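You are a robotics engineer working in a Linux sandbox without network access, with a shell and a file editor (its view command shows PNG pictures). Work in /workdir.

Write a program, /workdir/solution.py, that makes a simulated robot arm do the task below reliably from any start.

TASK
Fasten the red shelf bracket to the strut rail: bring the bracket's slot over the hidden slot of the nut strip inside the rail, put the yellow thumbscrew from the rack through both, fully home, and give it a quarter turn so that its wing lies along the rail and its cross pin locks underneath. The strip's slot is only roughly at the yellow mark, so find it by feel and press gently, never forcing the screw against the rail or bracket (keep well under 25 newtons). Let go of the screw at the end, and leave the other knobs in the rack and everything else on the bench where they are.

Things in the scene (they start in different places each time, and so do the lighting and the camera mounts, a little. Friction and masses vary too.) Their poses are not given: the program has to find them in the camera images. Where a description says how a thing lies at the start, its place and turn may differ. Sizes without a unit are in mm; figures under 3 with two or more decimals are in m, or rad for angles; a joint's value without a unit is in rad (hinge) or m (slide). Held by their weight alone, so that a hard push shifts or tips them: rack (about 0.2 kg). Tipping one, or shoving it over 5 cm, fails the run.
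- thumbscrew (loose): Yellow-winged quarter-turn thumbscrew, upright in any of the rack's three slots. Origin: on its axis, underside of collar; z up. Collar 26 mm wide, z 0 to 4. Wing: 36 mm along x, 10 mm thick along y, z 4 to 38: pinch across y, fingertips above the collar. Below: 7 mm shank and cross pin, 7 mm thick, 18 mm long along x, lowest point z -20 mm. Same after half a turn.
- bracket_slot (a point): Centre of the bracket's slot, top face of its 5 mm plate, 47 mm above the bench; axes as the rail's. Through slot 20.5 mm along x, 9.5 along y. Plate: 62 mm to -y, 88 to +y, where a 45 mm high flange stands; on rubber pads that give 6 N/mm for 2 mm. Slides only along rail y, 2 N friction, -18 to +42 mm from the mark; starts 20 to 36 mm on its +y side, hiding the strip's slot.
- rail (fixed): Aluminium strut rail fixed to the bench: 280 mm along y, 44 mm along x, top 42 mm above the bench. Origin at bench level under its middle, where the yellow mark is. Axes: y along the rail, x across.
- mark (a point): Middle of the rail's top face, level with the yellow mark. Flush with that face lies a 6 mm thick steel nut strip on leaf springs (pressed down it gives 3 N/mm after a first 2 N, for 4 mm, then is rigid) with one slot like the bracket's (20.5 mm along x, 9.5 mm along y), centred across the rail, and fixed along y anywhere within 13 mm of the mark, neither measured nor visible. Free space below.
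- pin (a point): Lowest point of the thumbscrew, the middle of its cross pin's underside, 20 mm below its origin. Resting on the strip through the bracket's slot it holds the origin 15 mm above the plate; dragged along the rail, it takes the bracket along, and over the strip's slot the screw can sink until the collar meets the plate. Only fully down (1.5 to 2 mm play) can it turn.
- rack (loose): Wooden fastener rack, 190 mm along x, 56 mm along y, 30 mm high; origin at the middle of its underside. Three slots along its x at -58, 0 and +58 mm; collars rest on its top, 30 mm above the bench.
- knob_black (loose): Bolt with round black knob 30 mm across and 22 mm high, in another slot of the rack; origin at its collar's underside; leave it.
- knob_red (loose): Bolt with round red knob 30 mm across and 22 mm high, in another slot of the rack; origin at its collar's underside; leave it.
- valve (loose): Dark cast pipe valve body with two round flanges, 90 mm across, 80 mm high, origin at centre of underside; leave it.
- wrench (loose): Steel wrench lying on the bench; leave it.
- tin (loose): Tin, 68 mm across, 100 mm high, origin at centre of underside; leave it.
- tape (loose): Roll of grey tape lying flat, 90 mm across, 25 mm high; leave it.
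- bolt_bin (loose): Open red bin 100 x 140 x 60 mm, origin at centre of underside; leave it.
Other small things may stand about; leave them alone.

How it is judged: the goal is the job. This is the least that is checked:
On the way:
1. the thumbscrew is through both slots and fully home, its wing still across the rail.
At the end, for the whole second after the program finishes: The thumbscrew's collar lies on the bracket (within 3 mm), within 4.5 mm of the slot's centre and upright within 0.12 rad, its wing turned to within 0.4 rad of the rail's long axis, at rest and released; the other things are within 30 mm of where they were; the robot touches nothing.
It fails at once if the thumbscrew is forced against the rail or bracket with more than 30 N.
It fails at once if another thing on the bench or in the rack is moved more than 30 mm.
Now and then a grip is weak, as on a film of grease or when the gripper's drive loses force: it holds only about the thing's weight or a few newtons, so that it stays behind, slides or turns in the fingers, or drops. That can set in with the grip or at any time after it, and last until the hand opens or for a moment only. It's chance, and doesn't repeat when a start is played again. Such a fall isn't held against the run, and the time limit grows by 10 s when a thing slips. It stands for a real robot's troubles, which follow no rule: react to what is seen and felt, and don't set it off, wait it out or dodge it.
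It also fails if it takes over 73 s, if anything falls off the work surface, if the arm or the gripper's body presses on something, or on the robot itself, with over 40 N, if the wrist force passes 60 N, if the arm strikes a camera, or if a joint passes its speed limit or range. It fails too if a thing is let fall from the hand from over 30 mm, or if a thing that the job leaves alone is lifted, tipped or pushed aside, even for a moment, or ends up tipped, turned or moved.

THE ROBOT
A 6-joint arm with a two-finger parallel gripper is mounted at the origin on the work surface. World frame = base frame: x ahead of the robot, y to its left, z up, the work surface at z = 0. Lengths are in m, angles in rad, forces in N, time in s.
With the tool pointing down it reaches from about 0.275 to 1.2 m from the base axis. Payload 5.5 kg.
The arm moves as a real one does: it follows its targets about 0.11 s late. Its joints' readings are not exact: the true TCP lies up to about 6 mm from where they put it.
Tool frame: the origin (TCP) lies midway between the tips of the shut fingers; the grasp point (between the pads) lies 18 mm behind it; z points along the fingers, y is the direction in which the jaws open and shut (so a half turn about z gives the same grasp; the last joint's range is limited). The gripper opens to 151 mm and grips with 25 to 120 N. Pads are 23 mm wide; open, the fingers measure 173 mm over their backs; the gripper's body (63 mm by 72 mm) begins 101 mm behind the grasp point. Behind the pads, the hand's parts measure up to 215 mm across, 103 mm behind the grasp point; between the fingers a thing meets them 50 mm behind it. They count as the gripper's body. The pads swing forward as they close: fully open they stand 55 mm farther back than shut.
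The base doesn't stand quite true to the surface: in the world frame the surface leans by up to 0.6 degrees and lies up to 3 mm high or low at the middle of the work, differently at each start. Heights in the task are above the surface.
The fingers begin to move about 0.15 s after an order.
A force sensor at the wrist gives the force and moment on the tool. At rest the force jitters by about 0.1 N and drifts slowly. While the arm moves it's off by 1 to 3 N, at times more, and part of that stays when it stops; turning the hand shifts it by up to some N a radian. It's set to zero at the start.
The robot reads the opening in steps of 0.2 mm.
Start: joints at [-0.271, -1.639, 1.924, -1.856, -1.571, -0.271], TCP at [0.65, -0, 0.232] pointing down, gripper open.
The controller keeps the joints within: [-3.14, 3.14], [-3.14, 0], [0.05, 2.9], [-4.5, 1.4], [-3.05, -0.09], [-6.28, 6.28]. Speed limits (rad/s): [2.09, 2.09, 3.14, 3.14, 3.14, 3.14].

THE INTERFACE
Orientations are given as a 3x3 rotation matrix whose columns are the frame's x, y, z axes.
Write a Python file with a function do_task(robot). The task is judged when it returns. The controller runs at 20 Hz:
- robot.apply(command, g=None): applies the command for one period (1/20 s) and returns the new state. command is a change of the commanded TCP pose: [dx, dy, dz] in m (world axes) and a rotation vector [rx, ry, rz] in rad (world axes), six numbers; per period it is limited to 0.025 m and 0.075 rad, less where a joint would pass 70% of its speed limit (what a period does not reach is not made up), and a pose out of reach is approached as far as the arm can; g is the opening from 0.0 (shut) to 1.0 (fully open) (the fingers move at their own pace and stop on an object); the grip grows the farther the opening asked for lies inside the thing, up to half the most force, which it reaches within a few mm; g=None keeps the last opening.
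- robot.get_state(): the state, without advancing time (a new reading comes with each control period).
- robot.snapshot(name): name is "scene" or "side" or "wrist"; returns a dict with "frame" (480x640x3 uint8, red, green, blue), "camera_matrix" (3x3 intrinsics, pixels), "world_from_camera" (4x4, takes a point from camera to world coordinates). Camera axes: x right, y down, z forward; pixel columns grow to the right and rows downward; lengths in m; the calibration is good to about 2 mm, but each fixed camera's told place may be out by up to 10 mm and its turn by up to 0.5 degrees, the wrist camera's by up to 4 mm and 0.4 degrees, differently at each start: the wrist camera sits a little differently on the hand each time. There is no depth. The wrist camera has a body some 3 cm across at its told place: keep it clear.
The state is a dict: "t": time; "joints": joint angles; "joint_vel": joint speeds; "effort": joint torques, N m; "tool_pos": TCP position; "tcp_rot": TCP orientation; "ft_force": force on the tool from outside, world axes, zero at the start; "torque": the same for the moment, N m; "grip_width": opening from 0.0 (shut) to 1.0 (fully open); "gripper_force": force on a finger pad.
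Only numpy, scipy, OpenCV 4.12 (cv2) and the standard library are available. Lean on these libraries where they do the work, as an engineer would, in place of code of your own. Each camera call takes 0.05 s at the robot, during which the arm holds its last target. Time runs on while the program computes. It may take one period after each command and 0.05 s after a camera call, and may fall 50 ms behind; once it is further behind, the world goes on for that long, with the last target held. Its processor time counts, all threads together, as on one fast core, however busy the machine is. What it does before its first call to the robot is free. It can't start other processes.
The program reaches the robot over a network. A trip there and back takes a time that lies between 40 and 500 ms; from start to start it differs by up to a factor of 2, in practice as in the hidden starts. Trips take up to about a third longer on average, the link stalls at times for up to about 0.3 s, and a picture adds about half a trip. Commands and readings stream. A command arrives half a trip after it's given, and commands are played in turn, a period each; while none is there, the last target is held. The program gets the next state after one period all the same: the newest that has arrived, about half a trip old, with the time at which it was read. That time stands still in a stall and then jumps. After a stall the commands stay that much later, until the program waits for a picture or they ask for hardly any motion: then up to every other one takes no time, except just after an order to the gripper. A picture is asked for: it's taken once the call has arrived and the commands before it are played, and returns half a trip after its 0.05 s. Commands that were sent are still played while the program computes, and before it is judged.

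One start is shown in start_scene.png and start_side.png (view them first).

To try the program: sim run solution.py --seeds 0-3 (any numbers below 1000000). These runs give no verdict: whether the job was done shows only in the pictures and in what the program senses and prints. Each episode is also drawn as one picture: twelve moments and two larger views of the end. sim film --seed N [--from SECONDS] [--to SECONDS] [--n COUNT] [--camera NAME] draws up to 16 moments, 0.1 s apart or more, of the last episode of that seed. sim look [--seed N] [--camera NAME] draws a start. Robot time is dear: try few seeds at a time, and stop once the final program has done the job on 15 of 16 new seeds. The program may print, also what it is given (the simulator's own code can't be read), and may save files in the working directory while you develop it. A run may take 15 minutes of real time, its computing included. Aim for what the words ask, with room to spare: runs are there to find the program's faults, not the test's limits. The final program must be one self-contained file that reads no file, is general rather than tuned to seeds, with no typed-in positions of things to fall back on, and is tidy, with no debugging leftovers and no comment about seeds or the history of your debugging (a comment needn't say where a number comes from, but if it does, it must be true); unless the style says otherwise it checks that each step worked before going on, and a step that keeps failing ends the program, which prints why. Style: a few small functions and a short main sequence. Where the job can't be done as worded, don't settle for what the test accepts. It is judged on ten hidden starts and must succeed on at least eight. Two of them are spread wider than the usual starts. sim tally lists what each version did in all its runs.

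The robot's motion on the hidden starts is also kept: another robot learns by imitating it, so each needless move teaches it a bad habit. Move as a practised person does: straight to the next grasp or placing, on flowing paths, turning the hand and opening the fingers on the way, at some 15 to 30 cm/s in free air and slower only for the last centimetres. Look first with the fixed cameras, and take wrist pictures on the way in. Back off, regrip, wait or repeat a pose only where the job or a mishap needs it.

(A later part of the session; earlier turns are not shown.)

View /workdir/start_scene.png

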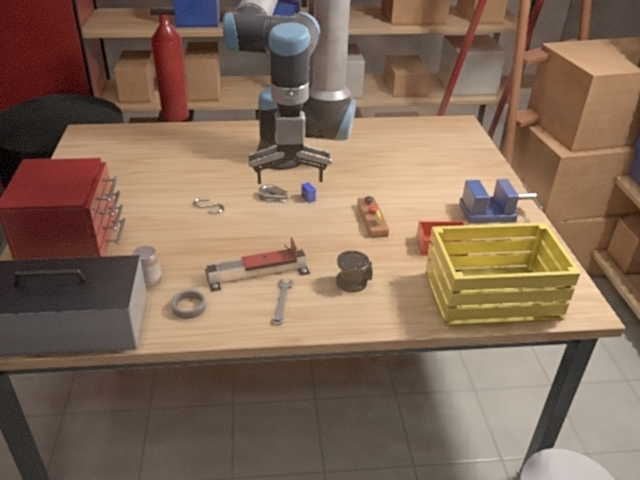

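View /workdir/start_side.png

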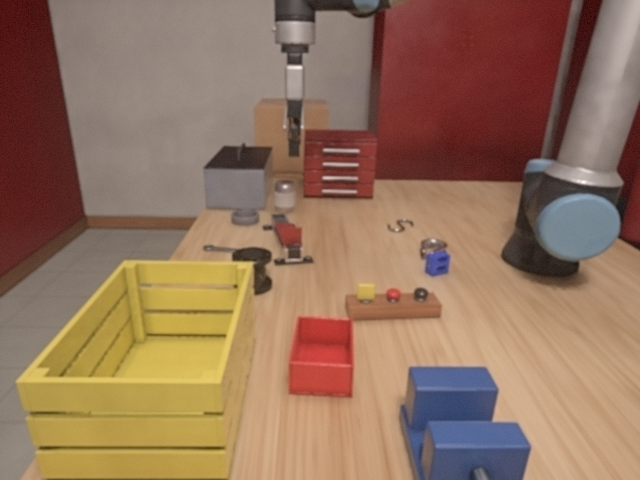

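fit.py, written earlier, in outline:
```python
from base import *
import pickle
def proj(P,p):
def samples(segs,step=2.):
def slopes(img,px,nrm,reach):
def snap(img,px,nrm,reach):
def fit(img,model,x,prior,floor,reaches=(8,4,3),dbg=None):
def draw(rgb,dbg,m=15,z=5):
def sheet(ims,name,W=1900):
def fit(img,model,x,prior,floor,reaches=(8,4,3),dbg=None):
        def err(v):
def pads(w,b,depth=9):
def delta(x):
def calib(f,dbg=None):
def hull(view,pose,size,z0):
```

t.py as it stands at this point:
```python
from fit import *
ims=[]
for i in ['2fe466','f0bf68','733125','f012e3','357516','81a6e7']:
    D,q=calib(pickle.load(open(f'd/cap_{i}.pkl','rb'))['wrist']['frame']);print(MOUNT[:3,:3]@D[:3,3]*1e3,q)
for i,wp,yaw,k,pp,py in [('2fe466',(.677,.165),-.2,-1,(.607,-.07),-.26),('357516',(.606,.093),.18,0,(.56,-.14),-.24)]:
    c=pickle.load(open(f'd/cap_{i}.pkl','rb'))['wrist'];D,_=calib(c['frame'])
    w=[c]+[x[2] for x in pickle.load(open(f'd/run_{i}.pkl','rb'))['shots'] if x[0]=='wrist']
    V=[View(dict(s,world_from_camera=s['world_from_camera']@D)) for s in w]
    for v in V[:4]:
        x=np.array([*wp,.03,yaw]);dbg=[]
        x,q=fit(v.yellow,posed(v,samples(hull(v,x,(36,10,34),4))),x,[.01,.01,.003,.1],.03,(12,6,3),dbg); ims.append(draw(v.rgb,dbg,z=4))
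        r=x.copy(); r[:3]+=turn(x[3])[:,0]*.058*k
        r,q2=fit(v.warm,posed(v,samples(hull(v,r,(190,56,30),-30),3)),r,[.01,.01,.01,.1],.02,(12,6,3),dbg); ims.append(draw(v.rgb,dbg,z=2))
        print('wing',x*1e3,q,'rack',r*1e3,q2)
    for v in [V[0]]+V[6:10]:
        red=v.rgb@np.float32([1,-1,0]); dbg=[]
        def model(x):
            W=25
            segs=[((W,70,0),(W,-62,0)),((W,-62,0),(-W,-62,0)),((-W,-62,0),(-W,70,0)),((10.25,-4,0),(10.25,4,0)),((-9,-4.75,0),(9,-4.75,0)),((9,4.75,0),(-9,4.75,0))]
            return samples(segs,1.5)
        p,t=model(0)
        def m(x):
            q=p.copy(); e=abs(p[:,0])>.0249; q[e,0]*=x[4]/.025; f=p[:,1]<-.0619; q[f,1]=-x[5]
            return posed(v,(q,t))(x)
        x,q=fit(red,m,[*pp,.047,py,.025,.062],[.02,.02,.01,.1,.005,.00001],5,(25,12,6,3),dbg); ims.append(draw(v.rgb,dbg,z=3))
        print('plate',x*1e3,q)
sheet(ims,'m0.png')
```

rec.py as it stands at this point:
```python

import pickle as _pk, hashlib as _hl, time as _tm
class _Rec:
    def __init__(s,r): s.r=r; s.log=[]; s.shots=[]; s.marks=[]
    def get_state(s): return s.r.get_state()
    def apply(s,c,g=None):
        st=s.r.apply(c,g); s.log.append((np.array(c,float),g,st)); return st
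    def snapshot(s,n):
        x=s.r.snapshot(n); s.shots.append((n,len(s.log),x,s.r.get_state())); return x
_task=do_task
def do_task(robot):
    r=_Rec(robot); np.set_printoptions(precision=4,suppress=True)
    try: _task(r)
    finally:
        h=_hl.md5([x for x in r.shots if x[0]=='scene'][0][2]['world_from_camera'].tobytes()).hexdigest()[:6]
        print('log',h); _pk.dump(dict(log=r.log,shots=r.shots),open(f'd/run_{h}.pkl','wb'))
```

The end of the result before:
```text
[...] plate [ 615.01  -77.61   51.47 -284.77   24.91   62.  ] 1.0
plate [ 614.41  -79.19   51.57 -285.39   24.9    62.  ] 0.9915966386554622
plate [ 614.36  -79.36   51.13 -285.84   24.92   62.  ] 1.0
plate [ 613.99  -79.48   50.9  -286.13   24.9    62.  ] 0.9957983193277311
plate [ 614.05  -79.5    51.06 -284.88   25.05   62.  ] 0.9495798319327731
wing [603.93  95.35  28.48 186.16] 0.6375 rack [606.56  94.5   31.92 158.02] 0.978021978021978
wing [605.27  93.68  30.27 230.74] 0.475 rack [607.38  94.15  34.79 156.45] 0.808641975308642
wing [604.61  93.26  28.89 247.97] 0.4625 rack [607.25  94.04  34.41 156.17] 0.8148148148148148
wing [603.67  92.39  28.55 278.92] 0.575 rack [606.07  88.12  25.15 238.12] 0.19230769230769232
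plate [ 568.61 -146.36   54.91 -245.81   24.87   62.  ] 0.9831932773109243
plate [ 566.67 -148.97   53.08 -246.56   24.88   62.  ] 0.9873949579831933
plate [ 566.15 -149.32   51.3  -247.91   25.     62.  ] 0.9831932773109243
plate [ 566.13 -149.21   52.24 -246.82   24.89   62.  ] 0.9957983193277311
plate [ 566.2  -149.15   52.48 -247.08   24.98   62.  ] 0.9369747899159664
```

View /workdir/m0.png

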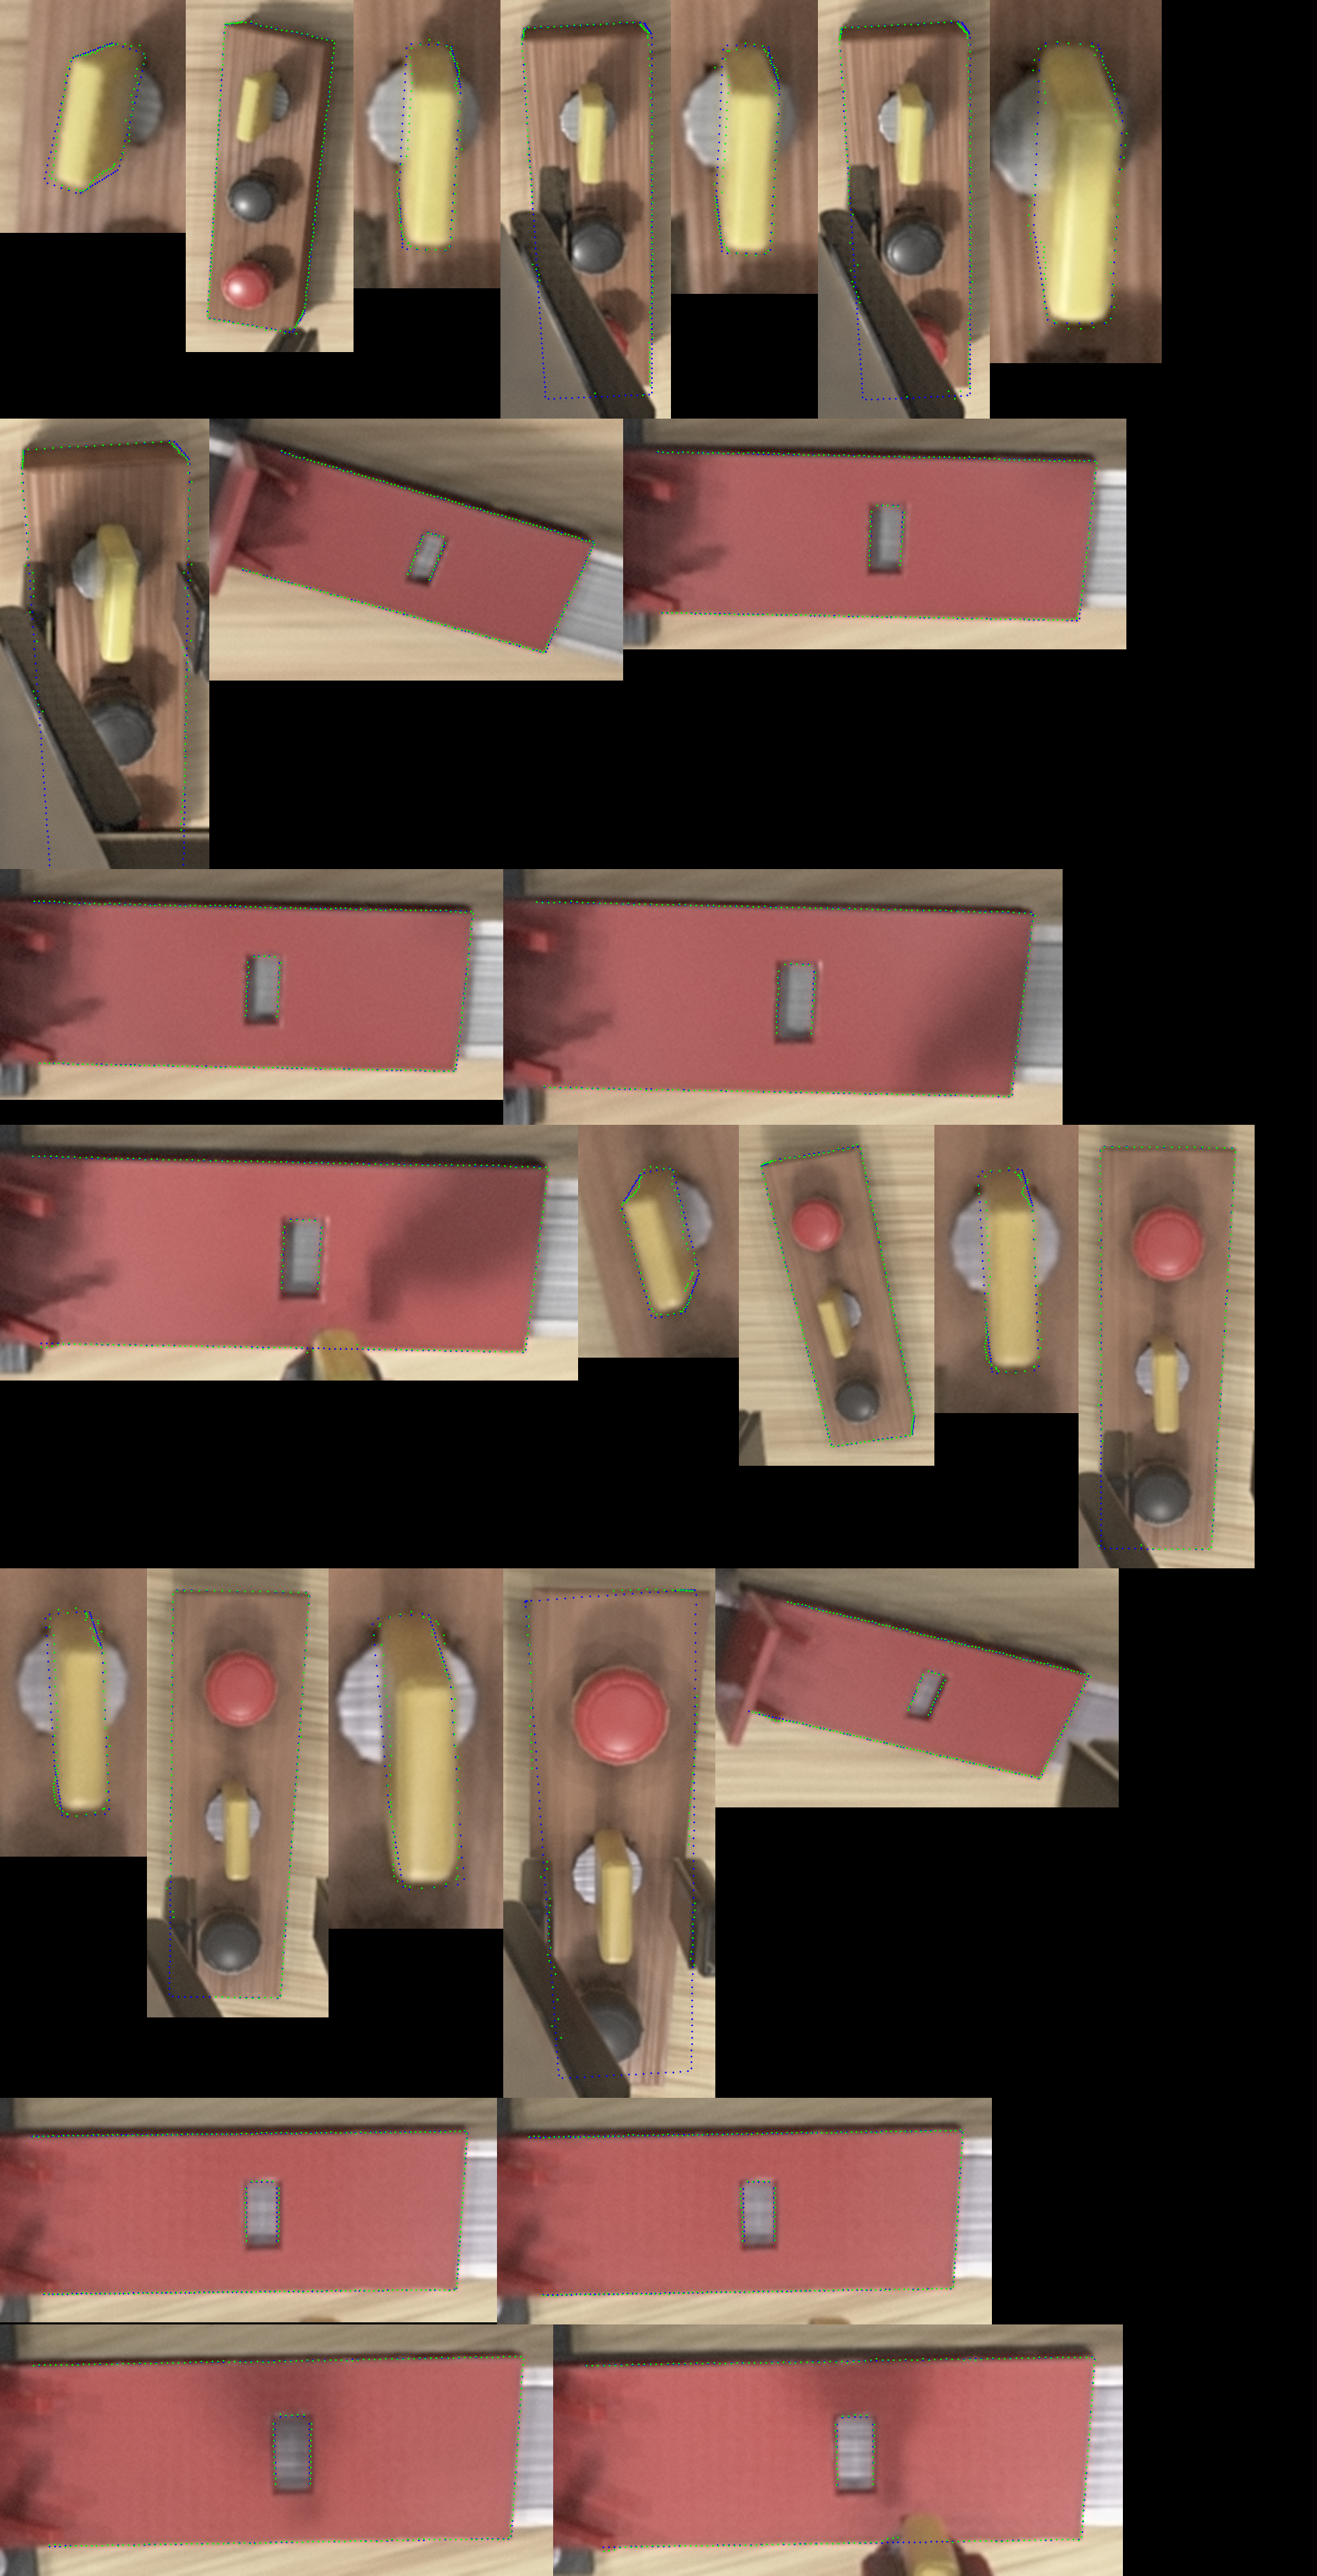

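```bash
cd /workdir; cat > t.py <<'E'
from fit import *
ims=[]
for i,pl in [('2fe466',(.614,-.0795,.051,-.286)),('357516',(.5662,-.1492,.0522,-.247))]:
    c=pickle.load(open(f'd/cap_{i}.pkl','rb'))['wrist'];D,_=calib(c['frame'])
    w=[c]+[x[2] for x in pickle.load(open(f'd/run_{i}.pkl','rb'))['shots'] if x[0]=='wrist']
    V=[View(dict(s,world_from_camera=s['world_from_camera']@D)) for s in w]
    v=V[7]; g=np.mgrid[60:-60:-.25,140:-200:-.25]
    p=np.stack([g[0],g[1],g[0]*0-43],-1)/1e3@turn(pl[3]).T+pl[:3]
    px=v.pixels(p).astype(np.float32); im=cv2.remap(v.rgb,px,None,1)[...,::-1].astype(np.uint8).copy()
    for y in range(140,-200,-20): cv2.putText(im,'|%d'%y,((140-y)*4,15),0,.4,0)
    for x in range(60,-60,-10): cv2.putText(im,'_%d'%x,(0,(60-x)*4),0,.4,0)
    ims.append(im)
    for k in(7,9):
        ims.append(cv2.resize(np.clip(128+V[k].yellow[210:340,350:410]*300,0,255).astype(np.uint8),None,fx=3.6,fy=3.6)[...,None].repeat(3,2))
sheet(ims,'m0.png')
E
python3 t.py
```

View /workdir/m0.png

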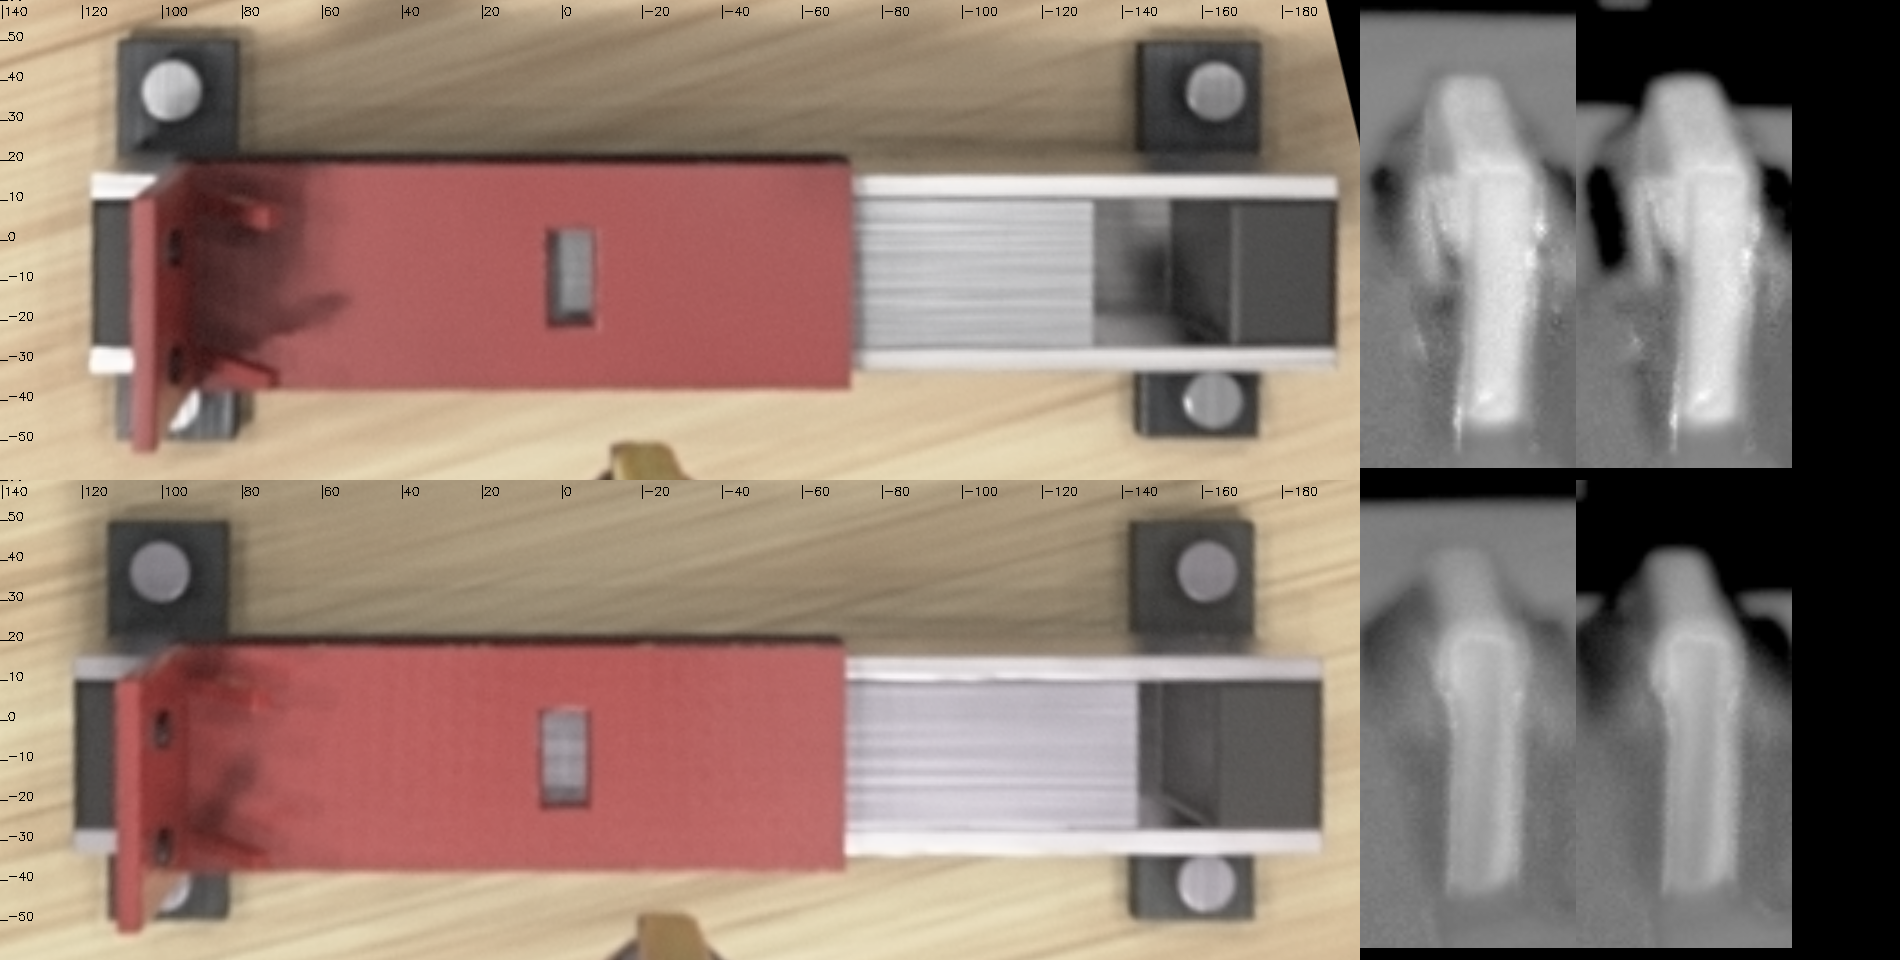

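```bash
cd /workdir; cat > vis.py <<'E'
"""Fasten the shelf bracket to the strut rail with the quarter-turn thumbscrew.

Poses are arrays [x, y, z, yaw] in the world frame; the hand always points down.
"""
import cv2
import numpy as np
from scipy.interpolate import BSpline
from scipy.ndimage import map_coordinates
from scipy.optimize import least_squares
from scipy.spatial.transform import Rotation

cv2.setNumThreads(1)

MM = 0.001
DT = 0.05
UP = np.array([0.0, 0.0, 1.0])
FULL_OPENING = 151 * MM
BENCH_MIDDLE, BENCH_SIZE = np.array([0.65, 0.0]), np.array([0.8, 1.1])  # area searched
RACK_TOP, PLATE_TOP = 30 * MM, 47 * MM


class Failure(Exception):
    """A step did not work."""


def turn(yaw):
    c, s = np.cos(yaw), np.sin(yaw)
    return np.array([[c, -s, 0.0], [s, c, 0.0], [0.0, 0.0, 1.0]])


def place(pose, local):
    """World position of points given in the frame of a pose."""
    return np.asarray(local) @ turn(pose[3]).T + pose[:3]


def nearest_half_turn(yaw, to):
    return to + (yaw - to + np.pi / 2) % np.pi - np.pi / 2


# ---------------------------------------------------------------- vision

def project(matrix, points):
    q = points @ matrix[:, :3].T + matrix[:, 3]
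    return q[..., :2] / q[..., 2:]


def sample(image, pixels):
    return map_coordinates(image, pixels.T[::-1], order=1, mode="nearest").T


class View:
    """A picture with its geometry, and colour maps that are zero on the bench's wood."""

    def __init__(self, shot, correction=np.eye(4)):
        pose = shot["world_from_camera"] @ correction
        self.pose, self.eye = pose, pose[:3, 3]
        self.focal = shot["camera_matrix"][0, 0]
        self.matrix = shot["camera_matrix"] @ np.linalg.inv(pose)[:3]
        self.rgb = shot["frame"].astype(np.float32)
        r, g, b = cv2.split(np.log(self.rgb + 8))
        self.warm, self.yellow = r - g, 2 * g - r - b
        bench = self.plan(cv2.merge([self.warm, self.yellow, g]), 0.0, 10 * MM).reshape(-1, 3)
        bench = bench[bench[:, 2] > 0]
        self.wood = np.median(bench[bench[:, 2] >= np.median(bench[:, 2])], axis=0)
        self.warm -= self.wood[0]
        self.yellow -= self.wood[1]

    def pixels(self, points):
        return project(self.matrix, points)

    def point(self, pixel, z):
        """Where a pixel's ray meets the level z."""
        ray = np.linalg.solve(self.matrix[:, :3], [*pixel, 1.0])
        return self.eye + ray * (z - self.eye[2]) / ray[2]

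    def plan(self, image, z, cell, middle=BENCH_MIDDLE, size=BENCH_SIZE):
        """The level z seen from above: columns along x, rows along y."""
        x, y = middle[:2] - size / 2
        grid = np.array([[cell, 0, x], [0, cell, y], [0, 0, z], [0, 0, 1]])
        return cv2.warpPerspective(image, self.matrix @ grid, np.round(size / cell).astype(int),
                                   flags=cv2.WARP_INVERSE_MAP | cv2.INTER_LINEAR)

    def blobs(self, mask, z, least, most):
        """Centres, at level z, of the patches of a mask whose area in mm^2 is in range."""
        _, _, stats, centres = cv2.connectedComponentsWithStats(mask.astype(np.uint8))
        found = []
        for i in np.flatnonzero(stats[1:, 4] > 15) + 1:
            point = self.point(centres[i], z)
            depth = self.matrix[2] @ [*point, 1.0]
            if depth > 0 and least < stats[i, 4] * (depth / self.focal / MM) ** 2 < most:
                found.append(point)
        return found


def find_bar(view, score, z, length, width, hints=(), middle=BENCH_MIDDLE, size=BENCH_SIZE):
    """Pose and contrast of the rectangle that best stands out in a 0..1 map; x along its length.

    Hints are (point, bonus) pairs that favour or rule out a neighbourhood.
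    """
    cell = 5 * MM
    plan, corner = view.plan(score, z, cell, middle, size), middle[:2] - size / 2
    bonus = np.zeros_like(plan)
    for point, value in hints:
        cv2.circle(bonus, np.round((point[:2] - corner) / cell).astype(int), 18, value, -1)
    n = int((length / 2 + 40 * MM) / cell)
    y, x = np.mgrid[-n:n + 1, -n:n + 1] * cell
    best = None, -np.inf
    for yaw in np.radians(np.arange(0, 180, 5)):
        out = np.maximum(abs(x * np.cos(yaw) + y * np.sin(yaw)) - length / 2,
                         abs(y * np.cos(yaw) - x * np.sin(yaw)) - width / 2)
        inside, ring = np.clip(0.5 - out / cell, 0, 1), (out > 10 * MM) & (out < 30 * MM)
        kernel = (inside / inside.sum() - 2 * ring / ring.sum()).astype(np.float32)
        match = cv2.filter2D(plan, -1, kernel, borderType=cv2.BORDER_CONSTANT) + bonus
        _, peak, _, at = cv2.minMaxLoc(match)
        if peak > best[1]:
            best = np.r_[corner + np.array(at) * cell, z, yaw], peak
    return best


def edge_points(edges, spacing):
    """Points along edges given in mm, clockwise in the picture, each with a point just ahead."""
    pairs = []
    for a, b in np.array(edges, float):
        length = np.linalg.norm(b - a)
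        n = max(int(length / spacing), 2)
        points = a + np.outer((np.arange(n) + 0.5) / n, b - a)
        pairs.append([points, points + (b - a) / length])
    return np.concatenate(pairs, axis=1) * MM


def fit_edges(image, model, guess, spread, floor, reaches):
    """Fit an outline to the places where a map falls off by more than floor.

    model(parameters) gives the pixels of edge_points. Returns the parameters and the share of
    the outline that was found.
    """
    guess, spread = np.array(guess, float), np.array(spread)
    fitted = guess
    for reach in reaches:
        pixels, ahead = model(fitted)
        along = (ahead - pixels) / np.linalg.norm(ahead - pixels, axis=1, keepdims=True)
        normal = along[:, ::-1] * [1, -1]
        steps = np.arange(-reach - 0.75, reach + 0.8, 0.25)
        profile = sample(image, pixels[:, None] + steps[:, None] * normal[:, None])
        fall, steps = profile[:, :-6] - profile[:, 6:], steps[3:-3]
        peak = fall.max(axis=1)
        near = abs(steps - steps[fall.argmax(axis=1), None]) <= 2
        weight = np.maximum(fall - 0.6 * peak[:, None], 0) * near + 1e-9
        seen = pixels + (weight @ steps / weight.sum(axis=1))[:, None] * normal

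        def misses(values):
            return ((model(values)[0] - seen) * normal).sum(axis=1)[peak > floor]

        def cost(values):
            miss = misses(values)
            return np.r_[miss / np.hypot(1, 6 * miss / reach) ** 0.8, (values - guess) / spread]

        fitted = least_squares(cost, fitted, x_scale=spread, ftol=1e-4).x
    return fitted, np.sum(abs(misses(fitted)) < 1.2) / len(peak)


def fit_pose(view, image, edges, guess, spread, floor, reaches):
    points = edge_points(edges, 1.5)
    return fit_edges(image, lambda pose: view.pixels(place(pose, points)), guess, spread, floor, reaches)


def box_outline(view, pose, length, width, bottom, top):
    """The edges, in mm, that make up an upright box's silhouette."""
    corners = np.array([(x * length / 2, y * width / 2, z)
                        for x in (1, -1) for y in (1, -1) for z in (bottom, top)])
    pixels = view.pixels(place(pose, corners * MM)).astype(np.float32)
    hull = corners[cv2.convexHull(pixels, returnPoints=False)[:, 0]]
    return list(zip(hull, np.roll(hull, -1, axis=0)))


class WristCamera:
    """The wrist camera, its mount corrected from a picture of the fully open pads."""

    def __init__(self, robot):
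        self.robot = robot
        shot, state = robot.snapshot("wrist"), robot.get_state()
        tool = np.eye(4)
        tool[:3, :3], tool[:3, 3] = state["tcp_rot"], state["tool_pos"]
        from_tool = np.linalg.inv(shot["world_from_camera"]) @ tool
        edges = []
        for side in (1, -1):
            y = side * 75.5
            edges += [edge[::-side] for edge in (
                *[((11.3, y + side * 8, -55), (11.3, y + side * 3.5, -55))] * 2,
                ((10, y, -55), (-10, y, -55)), ((-11, y, -56), (-11, y, -64)))]
        points = edge_points(edges, 1.0)

        def shifted(pose):
            return np.block([[turn(pose[3]), pose[:3, None]], [0, 0, 0, 1]])

        def model(pose):
            return project(shot["camera_matrix"] @ (np.linalg.inv(shifted(pose)) @ from_tool)[:3], points)

        pose, found = fit_edges(-shot["frame"].mean(axis=2), model, np.zeros(4), [0.004] * 4, 8, (16, 8, 4, 3))
        print('#cal', pose * 1e3, found)
        self.correction = shifted(pose if found > 0.6 and abs(pose[:3]).max() < 8 * MM else np.zeros(4))
        self.to_tool = np.linalg.inv(self.correction) @ from_tool

    def look(self):
        """A picture, with the hand's pose at that moment as view.hand."""
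        view = View(self.robot.snapshot("wrist"), self.correction)
        tool = view.pose @ self.to_tool
        view.hand = np.r_[tool[:3, 3], np.arctan2(tool[1, 0], tool[0, 0])]
        return view


def redness(view):
    return np.clip(np.minimum(-view.yellow / 0.25, view.warm / 0.1), 0, 1)


def brownness(view):
    return np.clip(view.warm / 0.1, 0, 1)


def survey(robot):
    """Rough poses of the rack, the thumbscrew and the bracket's plate from the fixed cameras."""
    scene, side = View(robot.snapshot("scene")), View(robot.snapshot("side"))
    reds = side.blobs((side.yellow < -0.2) & (side.warm > 0.2), 60 * MM, 2000, 9000)
    wings = side.blobs(side.yellow > 0.25, 51 * MM, 500, 2500)
    plate, plate_match = find_bar(scene, redness(scene), PLATE_TOP, 0.15, 0.055, [(p, 0.3) for p in reds])
    rack, rack_match = find_bar(scene, brownness(scene), 25 * MM, 0.2, 0.058,
                                [(p, 0.3) for p in wings] + [(plate, -1.0)])
    print('#survey', plate, plate_match, rack, rack_match, wings)
    if min(plate_match, rack_match) < 0.3:
        raise Failure("the fixed cameras do not show the rack and the bracket")
    plate[3], rack[3] = nearest_half_turn(plate[3] - np.pi / 2, 0), nearest_half_turn(rack[3], 0)
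    rack[2] = RACK_TOP
    screw, axis = rack.copy(), turn(rack[3])[:, 0]
    wing = min(wings, key=lambda p: np.linalg.norm(p - rack[:3]), default=None)
    if wing is not None and np.linalg.norm(wing - rack[:3]) < 0.13:
        ray = wing - side.eye
        screw[:3] += axis * np.cross(side.eye - rack[:3], ray)[2] / np.cross(axis, ray)[2]
    return rack, screw, plate


def locate_screw(view, rough):
    """Pose of the thumbscrew standing in the rack, with the rack's height and yaw."""
    rack, _ = find_bar(view, brownness(view), RACK_TOP, 0.19, 0.056, middle=rough, size=np.array([0.36, 0.3]))
    rack[3] = nearest_half_turn(rack[3], rough[3])
    rack, _ = fit_pose(view, view.warm, box_outline(view, rack, 190, 56, -30, 0), rack,
                       [0.02, 0.02, 0.001, 0.1], 0.02, (14, 7))
    brown = (view.rgb[..., 0] + 8) - (view.rgb[..., 1] + 8) * np.exp(view.wood[0])
    r0=rack.copy()
    rack, found = fit_pose(view, brown, box_outline(view, rack, 190, 56, -30, 0), rack,
                           [0.01, 0.01, 0.005, 0.1], 2, (6, 3, 3))
    slots = place(rack, [(x * MM, 0, 0) for x in (-58, 0, 58)])
    tops = np.array([(x, 0, 38) for x in range(-12, 13, 4)]) * MM @ turn(rack[3]).T
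    yellow = [sample(view.yellow, view.pixels(slot + tops)).mean() for slot in slots]
    screw = np.r_[slots[np.argmax(yellow)], rack[3]]
    s0=screw.copy()
    screw, seen = fit_pose(view, view.yellow, box_outline(view, screw, 36, 10, 4, 38), screw,
                           [0.003, 0.003, 1e-6, 0.05], 0.025, (6, 4))
    print('#rack', r0*1e3, rack*1e3, found, np.array(yellow), 'screw', screw*1e3, seen, (screw-s0)[:3]@turn(rack[3])*1e3)
    if found < 0.4 or max(yellow) < 0.08:
        raise Failure("the thumbscrew is not seen in the rack")
    return np.r_[screw[:3], rack[3]]


def locate_slot(view, rough):
    """Pose of the bracket's slot, +y towards the flange."""
    plate, _ = find_bar(view, redness(view), PLATE_TOP, 0.15, 0.05, middle=rough, size=np.array([0.24, 0.32]))
    edges = [((25, 60, 0), (25, -62, 0)), ((25, -62, 0), (-25, -62, 0)), ((-25, -62, 0), (-25, 60, 0)),
             ((10.25, -4, 0), (10.25, 4, 0)), *[((-8, -4.75, 0), (9, -4.75, 0)), ((9, 4.75, 0), (-8, 4.75, 0))] * 2]
    line = np.outer(np.arange(-30, 31), turn(plate[3])[:, 0]) * MM + plate[:3]
    red = view.rgb[..., 0] - view.rgb[..., 1]
    hole = line[np.convolve(sample(red, view.pixels(line)), np.ones(9), "valid").argmin() + 4]
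    flange = plate[:3] - hole
    guess = np.r_[hole, nearest_half_turn(plate[3] - np.pi / 2, np.arctan2(-flange[0], flange[1]))]
    slot, found = fit_pose(view, red, edges, guess, [0.02, 0.02, 0.005, 0.1], 4, (14, 7, 3))
    print('#slot', slot*1e3, found)
    if found < 0.6:
        raise Failure("the bracket's slot is not seen")
    return slot


def locate_mark(view, slot):
    """How far the mark lies to the slot's -y side: it is midway between the rail's dark feet."""
    light = view.rgb.mean(axis=2)
    offsets = np.arange(-18, 42.1, 0.5)
    contrast = np.zeros(len(offsets))
    for x in (26, 47):
        for edge, outward in ((143, 1), (113, -1), (-113, 1), (-143, -1)):
            for step in (2, -2):
                points = [(x, edge + outward * step - offset, -42) for offset in offsets]
                contrast += step * sample(light, view.pixels(place(slot, np.array(points) * MM)))
    return offsets[contrast.argmax()] * MM


def locate_held(view, held):
    """The held screw's origin relative to the hand, and the share of its wing's ends found."""
    points = edge_points([((18, 3, 4), (18, -3, 4)), ((-18, -3, 38), (-18, 3, 38))], 0.5)
    def model(v):
        p=points.copy(); p[...,0]+=np.where(p[...,0]>0,v[0],v[1])
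        return view.pixels(place(view.hand, held + p))
    x, found = fit_edges(view.yellow, model, [0,0], [0.01,0.01], 0.015, (10, 4))
    print('#held', held*1e3, x*1e3, found)
    return held + [x.mean(), 0, 0], found


# ---------------------------------------------------------------- motion

class Arm:
    """Keeps the commanded pose and the newest reading."""

    def __init__(self, robot):
        self.robot, self.state = robot, robot.get_state()
        rot = self.state["tcp_rot"]
        self.target = np.r_[self.state["tool_pos"], np.arctan2(rot[1, 0], rot[0, 0])]

    def step(self, pose, opening=None):
        change = pose - self.target
        grip = None if opening is None else opening / FULL_OPENING
        self.state = self.robot.apply([*change[:3], 0.0, 0.0, change[3]], grip)
        self.target = np.array(pose)

    def hold(self, seconds, opening=None):
        for _ in range(round(seconds / DT)):
            self.step(self.target, opening)

    def move(self, *poses, speed=0.22, opening=None):
        """Go to the last pose on a smooth curve that the others shape."""
        poses = np.array([self.target, *poses])
        degree = min(len(poses) - 1, 3)
        knots = np.r_[[0] * degree, np.linspace(0, 1, len(poses) - degree + 1), [1] * degree]
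        curve = BSpline(knots, poses, degree)(np.linspace(0, 1, 100))
        run = np.r_[0, np.cumsum(np.linalg.norm(np.diff(curve, axis=0) * [1, 1, 1, speed / 0.9], axis=1))]
        for u in np.linspace(0, 1, int((run[-1] / speed + 0.3) / DT) + 1)[1:]:
            at = run[-1] * u * u * (3 - 2 * u)
            self.step(np.array([np.interp(at, run, column) for column in curve.T]), opening)


def shift(pose, x=0.0, y=0.0, z=0.0):
    return np.r_[place(pose, [x, y, z]), pose[3]]


def at_height(pose, z):
    return np.r_[pose[:2], z, pose[3]]

E
cat > ex.py <<'E'
def do_task(robot):
    arm=Arm(robot); cam=WristCamera(robot)
    rack,screw,plate=survey(robot)
    ahead=np.clip((rack-screw)[:3]@turn(rack[3])[:,0],0,.05)
    arm.move(at_height(shift(screw,x=ahead),.14),opening=.11)
    screw=locate_screw(cam.look(),rack)
    held=np.array([0,0,-.009]); g=shift(screw,z=.009)
    arm.move(shift(g,z=.07),shift(g,z=.04),g,speed=.16,opening=.028)
    arm.hold(.1); arm.hold(.7,0)
    over=at_height(shift(plate,y=-.013),.125)
    arm.move(shift(g,z=.06),at_height(g,.17),at_height(over,.17),over)
    v=cam.look(); slot=locate_slot(v,plate); print('mark',locate_mark(v,slot)*1e3); locate_held(v,held)
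    p=shift(slot,z=.009+.024); arm.move(shift(p,z=.015),p,speed=.1); arm.hold(.5)
    v=cam.look(); locate_held(v,held)
    R=turn(slot[3]); f0=arm.state['ft_force']; F=lambda:(arm.state['ft_force']-f0)@R
    rel=lambda:(arm.state['tool_pos']-slot[:3])@R*1e3
    def go(d,lim,n):
        for _ in range(n):
            if -F()@d>lim: break
            arm.step(shift(arm.target,*(np.array(d)*.00015)))
        arm.hold(.3); print(d,rel(),F(),arm.state['t'])
    go([0,0,-1],4,90)
    z=arm.target.copy()
    if rel()[2]<26:
        up=shift(z,z=.0012); arm.move(up)
        go([1,0,0],4,30); arm.move(up); go([-1,0,0],4,30); arm.move(up); arm.move(z)
        for _ in range(170):
            arm.step(shift(arm.target,y=-.0003))
            if F()[2]<1.5 or F()[1]>12: break
        arm.hold(.5); print(rel(),F()); go([0,0,-1],6,130)
        if rel()[2]<12:
            t=arm.target.copy(); t[3]+=np.pi/2; arm.move(t); arm.hold(.5); print(rel(),F())
            arm.hold(.6,.035); arm.move(shift(t,z=.06)); cam.look()
E
cat > mk.sh <<'E'
sed -i 's/set_printoptions(precision=4/set_printoptions(precision=2/' rec.py
cat vis.py ex.py rec.py > dev.py
E
sh mk.sh; sim run dev.py --seeds 0-3
```

```text
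seed 0: ran (30.32 s, 0.28 s of it while the program computed)
  peaks (forces smoothed over 0.04 s; joint_speed as a share of its limit): {'wrist_N': 9.69, 'joint_speed': 0.37}
  printed:
    #cal [-1.09 -2.86  2.45  3.02] 1.0
    #survey [ 0.59 -0.07  0.05  1.31] 1.162695050239563 [0.6  0.18 0.03 2.88] 0.8816555738449097 [array([0.68, 0.17, 0.05])]
    #rack [ 623.65  177.4    32.75 -206.69] [ 624.02  177.59   33.85 -206.59] 0.76775956284153 [-0.42 -0.09  0.31] screw [ 680.22  165.35   33.85 -307.87] 0.7403846153846154 [-0.49 -0.45  0.  ]
    #slot [ 614.2   -79.44   50.97 -285.22] 1.0
    mark 31.5
    #held [ 0.  0. -9.] [-1.6   1.39] 0.9166666666666666
    #held [ 0.  0. -9.] [2.03 1.17] 0.875
    [0, 0, -1] [ 0.07  0.01 21.06] [-2.69  0.32  5.96] 11.5667
    [1, 0, 0] [ 0.58  0.04 21.81] [-6.33 -0.13  5.17] 12.575
    [-1, 0, 0] [-3.52 -0.06 22.51] [ 6.42 -0.08 -1.3 ] 14.6167
    [ -0.1  -22.59  20.78] [-0.11  2.11  0.57]
    [0, 0, -1] [  0.4  -22.69   6.05] [-1.99  1.8   9.36] 24.975
    [  0.86 -23.1    6.17] [-8.46 -7.87  8.63]
    log 2fe466
seed 1: ran (32.02 s, 0.26 s of it while the program computed)
  peaks (forces smoothed over 0.04 s; joint_speed as a share of its limit): {'wrist_N': 9.93, 'joint_speed': 0.37}
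  printed:
    #cal [ 2.45 -2.2   2.08  2.59] 1.0
    #survey [ 0.62 -0.14  0.05  1.83] 1.1731352806091309 [0.48 0.28 0.03 0.09] 0.8094716668128967 [array([0.41, 0.29, 0.05])]
    #rack [466.05 294.95  32.6  101.62] [465.82 295.22  32.84 100.96] 0.852760736196319 [ 0.25 -0.12 -0.66] screw [408.92 289.36  32.84 109.66] 0.6442307692307693 [ 0.8  -0.09 -0.  ]
    #slot [ 617.18 -151.04   51.05  270.38] 0.8237704918032787
    mark 27.5
    #held [ 0.  0. -9.] [-1.47  1.98] 0.875
    #held [ 0.  0. -9.] [1.77 2.08] 0.875
    [0, 0, -1] [ 0.16 -0.14 21.72] [-0.68  0.9   4.94] 12.9667
    [1, 0, 0] [ 1.54 -0.04 22.52] [-6.35  0.04  4.18] 14.2667
    [-1, 0, 0] [-2.77 -0.07 22.93] [ 6.68 -0.02 -1.81] 16.0167
    [ -0.07 -26.7   21.29] [0.28 2.2  0.29]
    [0, 0, -1] [  0.18 -27.18   6.88] [-2.03  1.78  8.31] 26.8
    [  0.33 -27.21   6.92] [0.64 9.58 7.79]
    log f0bf68
seed 2: ran (11.12 s, 0.27 s of it while the program computed)
  peaks (forces smoothed over 0.04 s; joint_speed as a share of its limit): {'wrist_N': 9.79, 'joint_speed': 0.31}
  printed:
    #cal [-0.9  -2.99  0.84 -3.09] 0.8888888888888888
    #survey [ 0.45 -0.07  0.05  1.31] 1.1195313930511475 [0.54 0.13 0.03 2.79] 0.8452734351158142 [array([0.48, 0.17, 0.05])]
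    #rack [ 518.4   127.33   30.46 -369.34] [ 518.34  127.94   30.7  -363.07] 0.855191256830601 [ 0.28 -0.6  -0.08] screw [ 462.15  148.9    30.7  -350.45] 0.4326923076923077 [-1.97 -0.37 -0.  ]
    #slot [ 431.03  -84.73   46.88 -240.6 ] 0.8401639344262295
    mark 29.500000000000004
    #held [ 0.  0. -9.] [0.01 3.37] 0.75
    #held [ 0.  0. -9.] [1.25 3.43] 1.0
    [0, 0, -1] [ 0.29 -0.12 27.22] [-1.16  0.09  6.01] 9.6167
    log 733125
seed 3: ran (11.92 s, 0.27 s of it while the program computed)
  peaks (forces smoothed over 0.04 s; joint_speed as a share of its limit): {'wrist_N': 8.17, 'joint_speed': 0.28}
  printed:
    #cal [-0.15 -0.96  3.69  3.76] 1.0
    #survey [ 0.46 -0.09  0.05  1.66] 1.0776686668395996 [0.64 0.16 0.03 2.88] 1.0193058252334595 [array([0.56, 0.19, 0.05])]
    #rack [ 614.2   177.85   29.47 -297.7 ] [ 614.04  177.71   29.56 -301.31] 0.8834355828220859 [ 0.27 -0.63 -0.07] screw [ 557.09  195.28   29.56 -283.74] 0.4230769230769231 [-1.59 -0.12 -0.  ]
    #slot [434.87 -97.14  45.72  49.29] 0.6844262295081968
    mark 21.5
    #held [ 0.  0. -9.] [0.3  2.91] 1.0
    #held [ 0.  0. -9.] [0.56 2.86] 1.0
    [0, 0, -1] [ 0.24 -0.2  26.11] [-0.95  0.8   6.22] 10.5417
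    log f012e3
seed 0 drawn, picture: /workdir/pics/film_12_0.png
seed 1 drawn, picture: /workdir/pics/film_12_1.png
seed 2 drawn, picture: /workdir/pics/film_12_2.png
seed 3 drawn, picture: /workdir/pics/film_12_3.png
4 run
```

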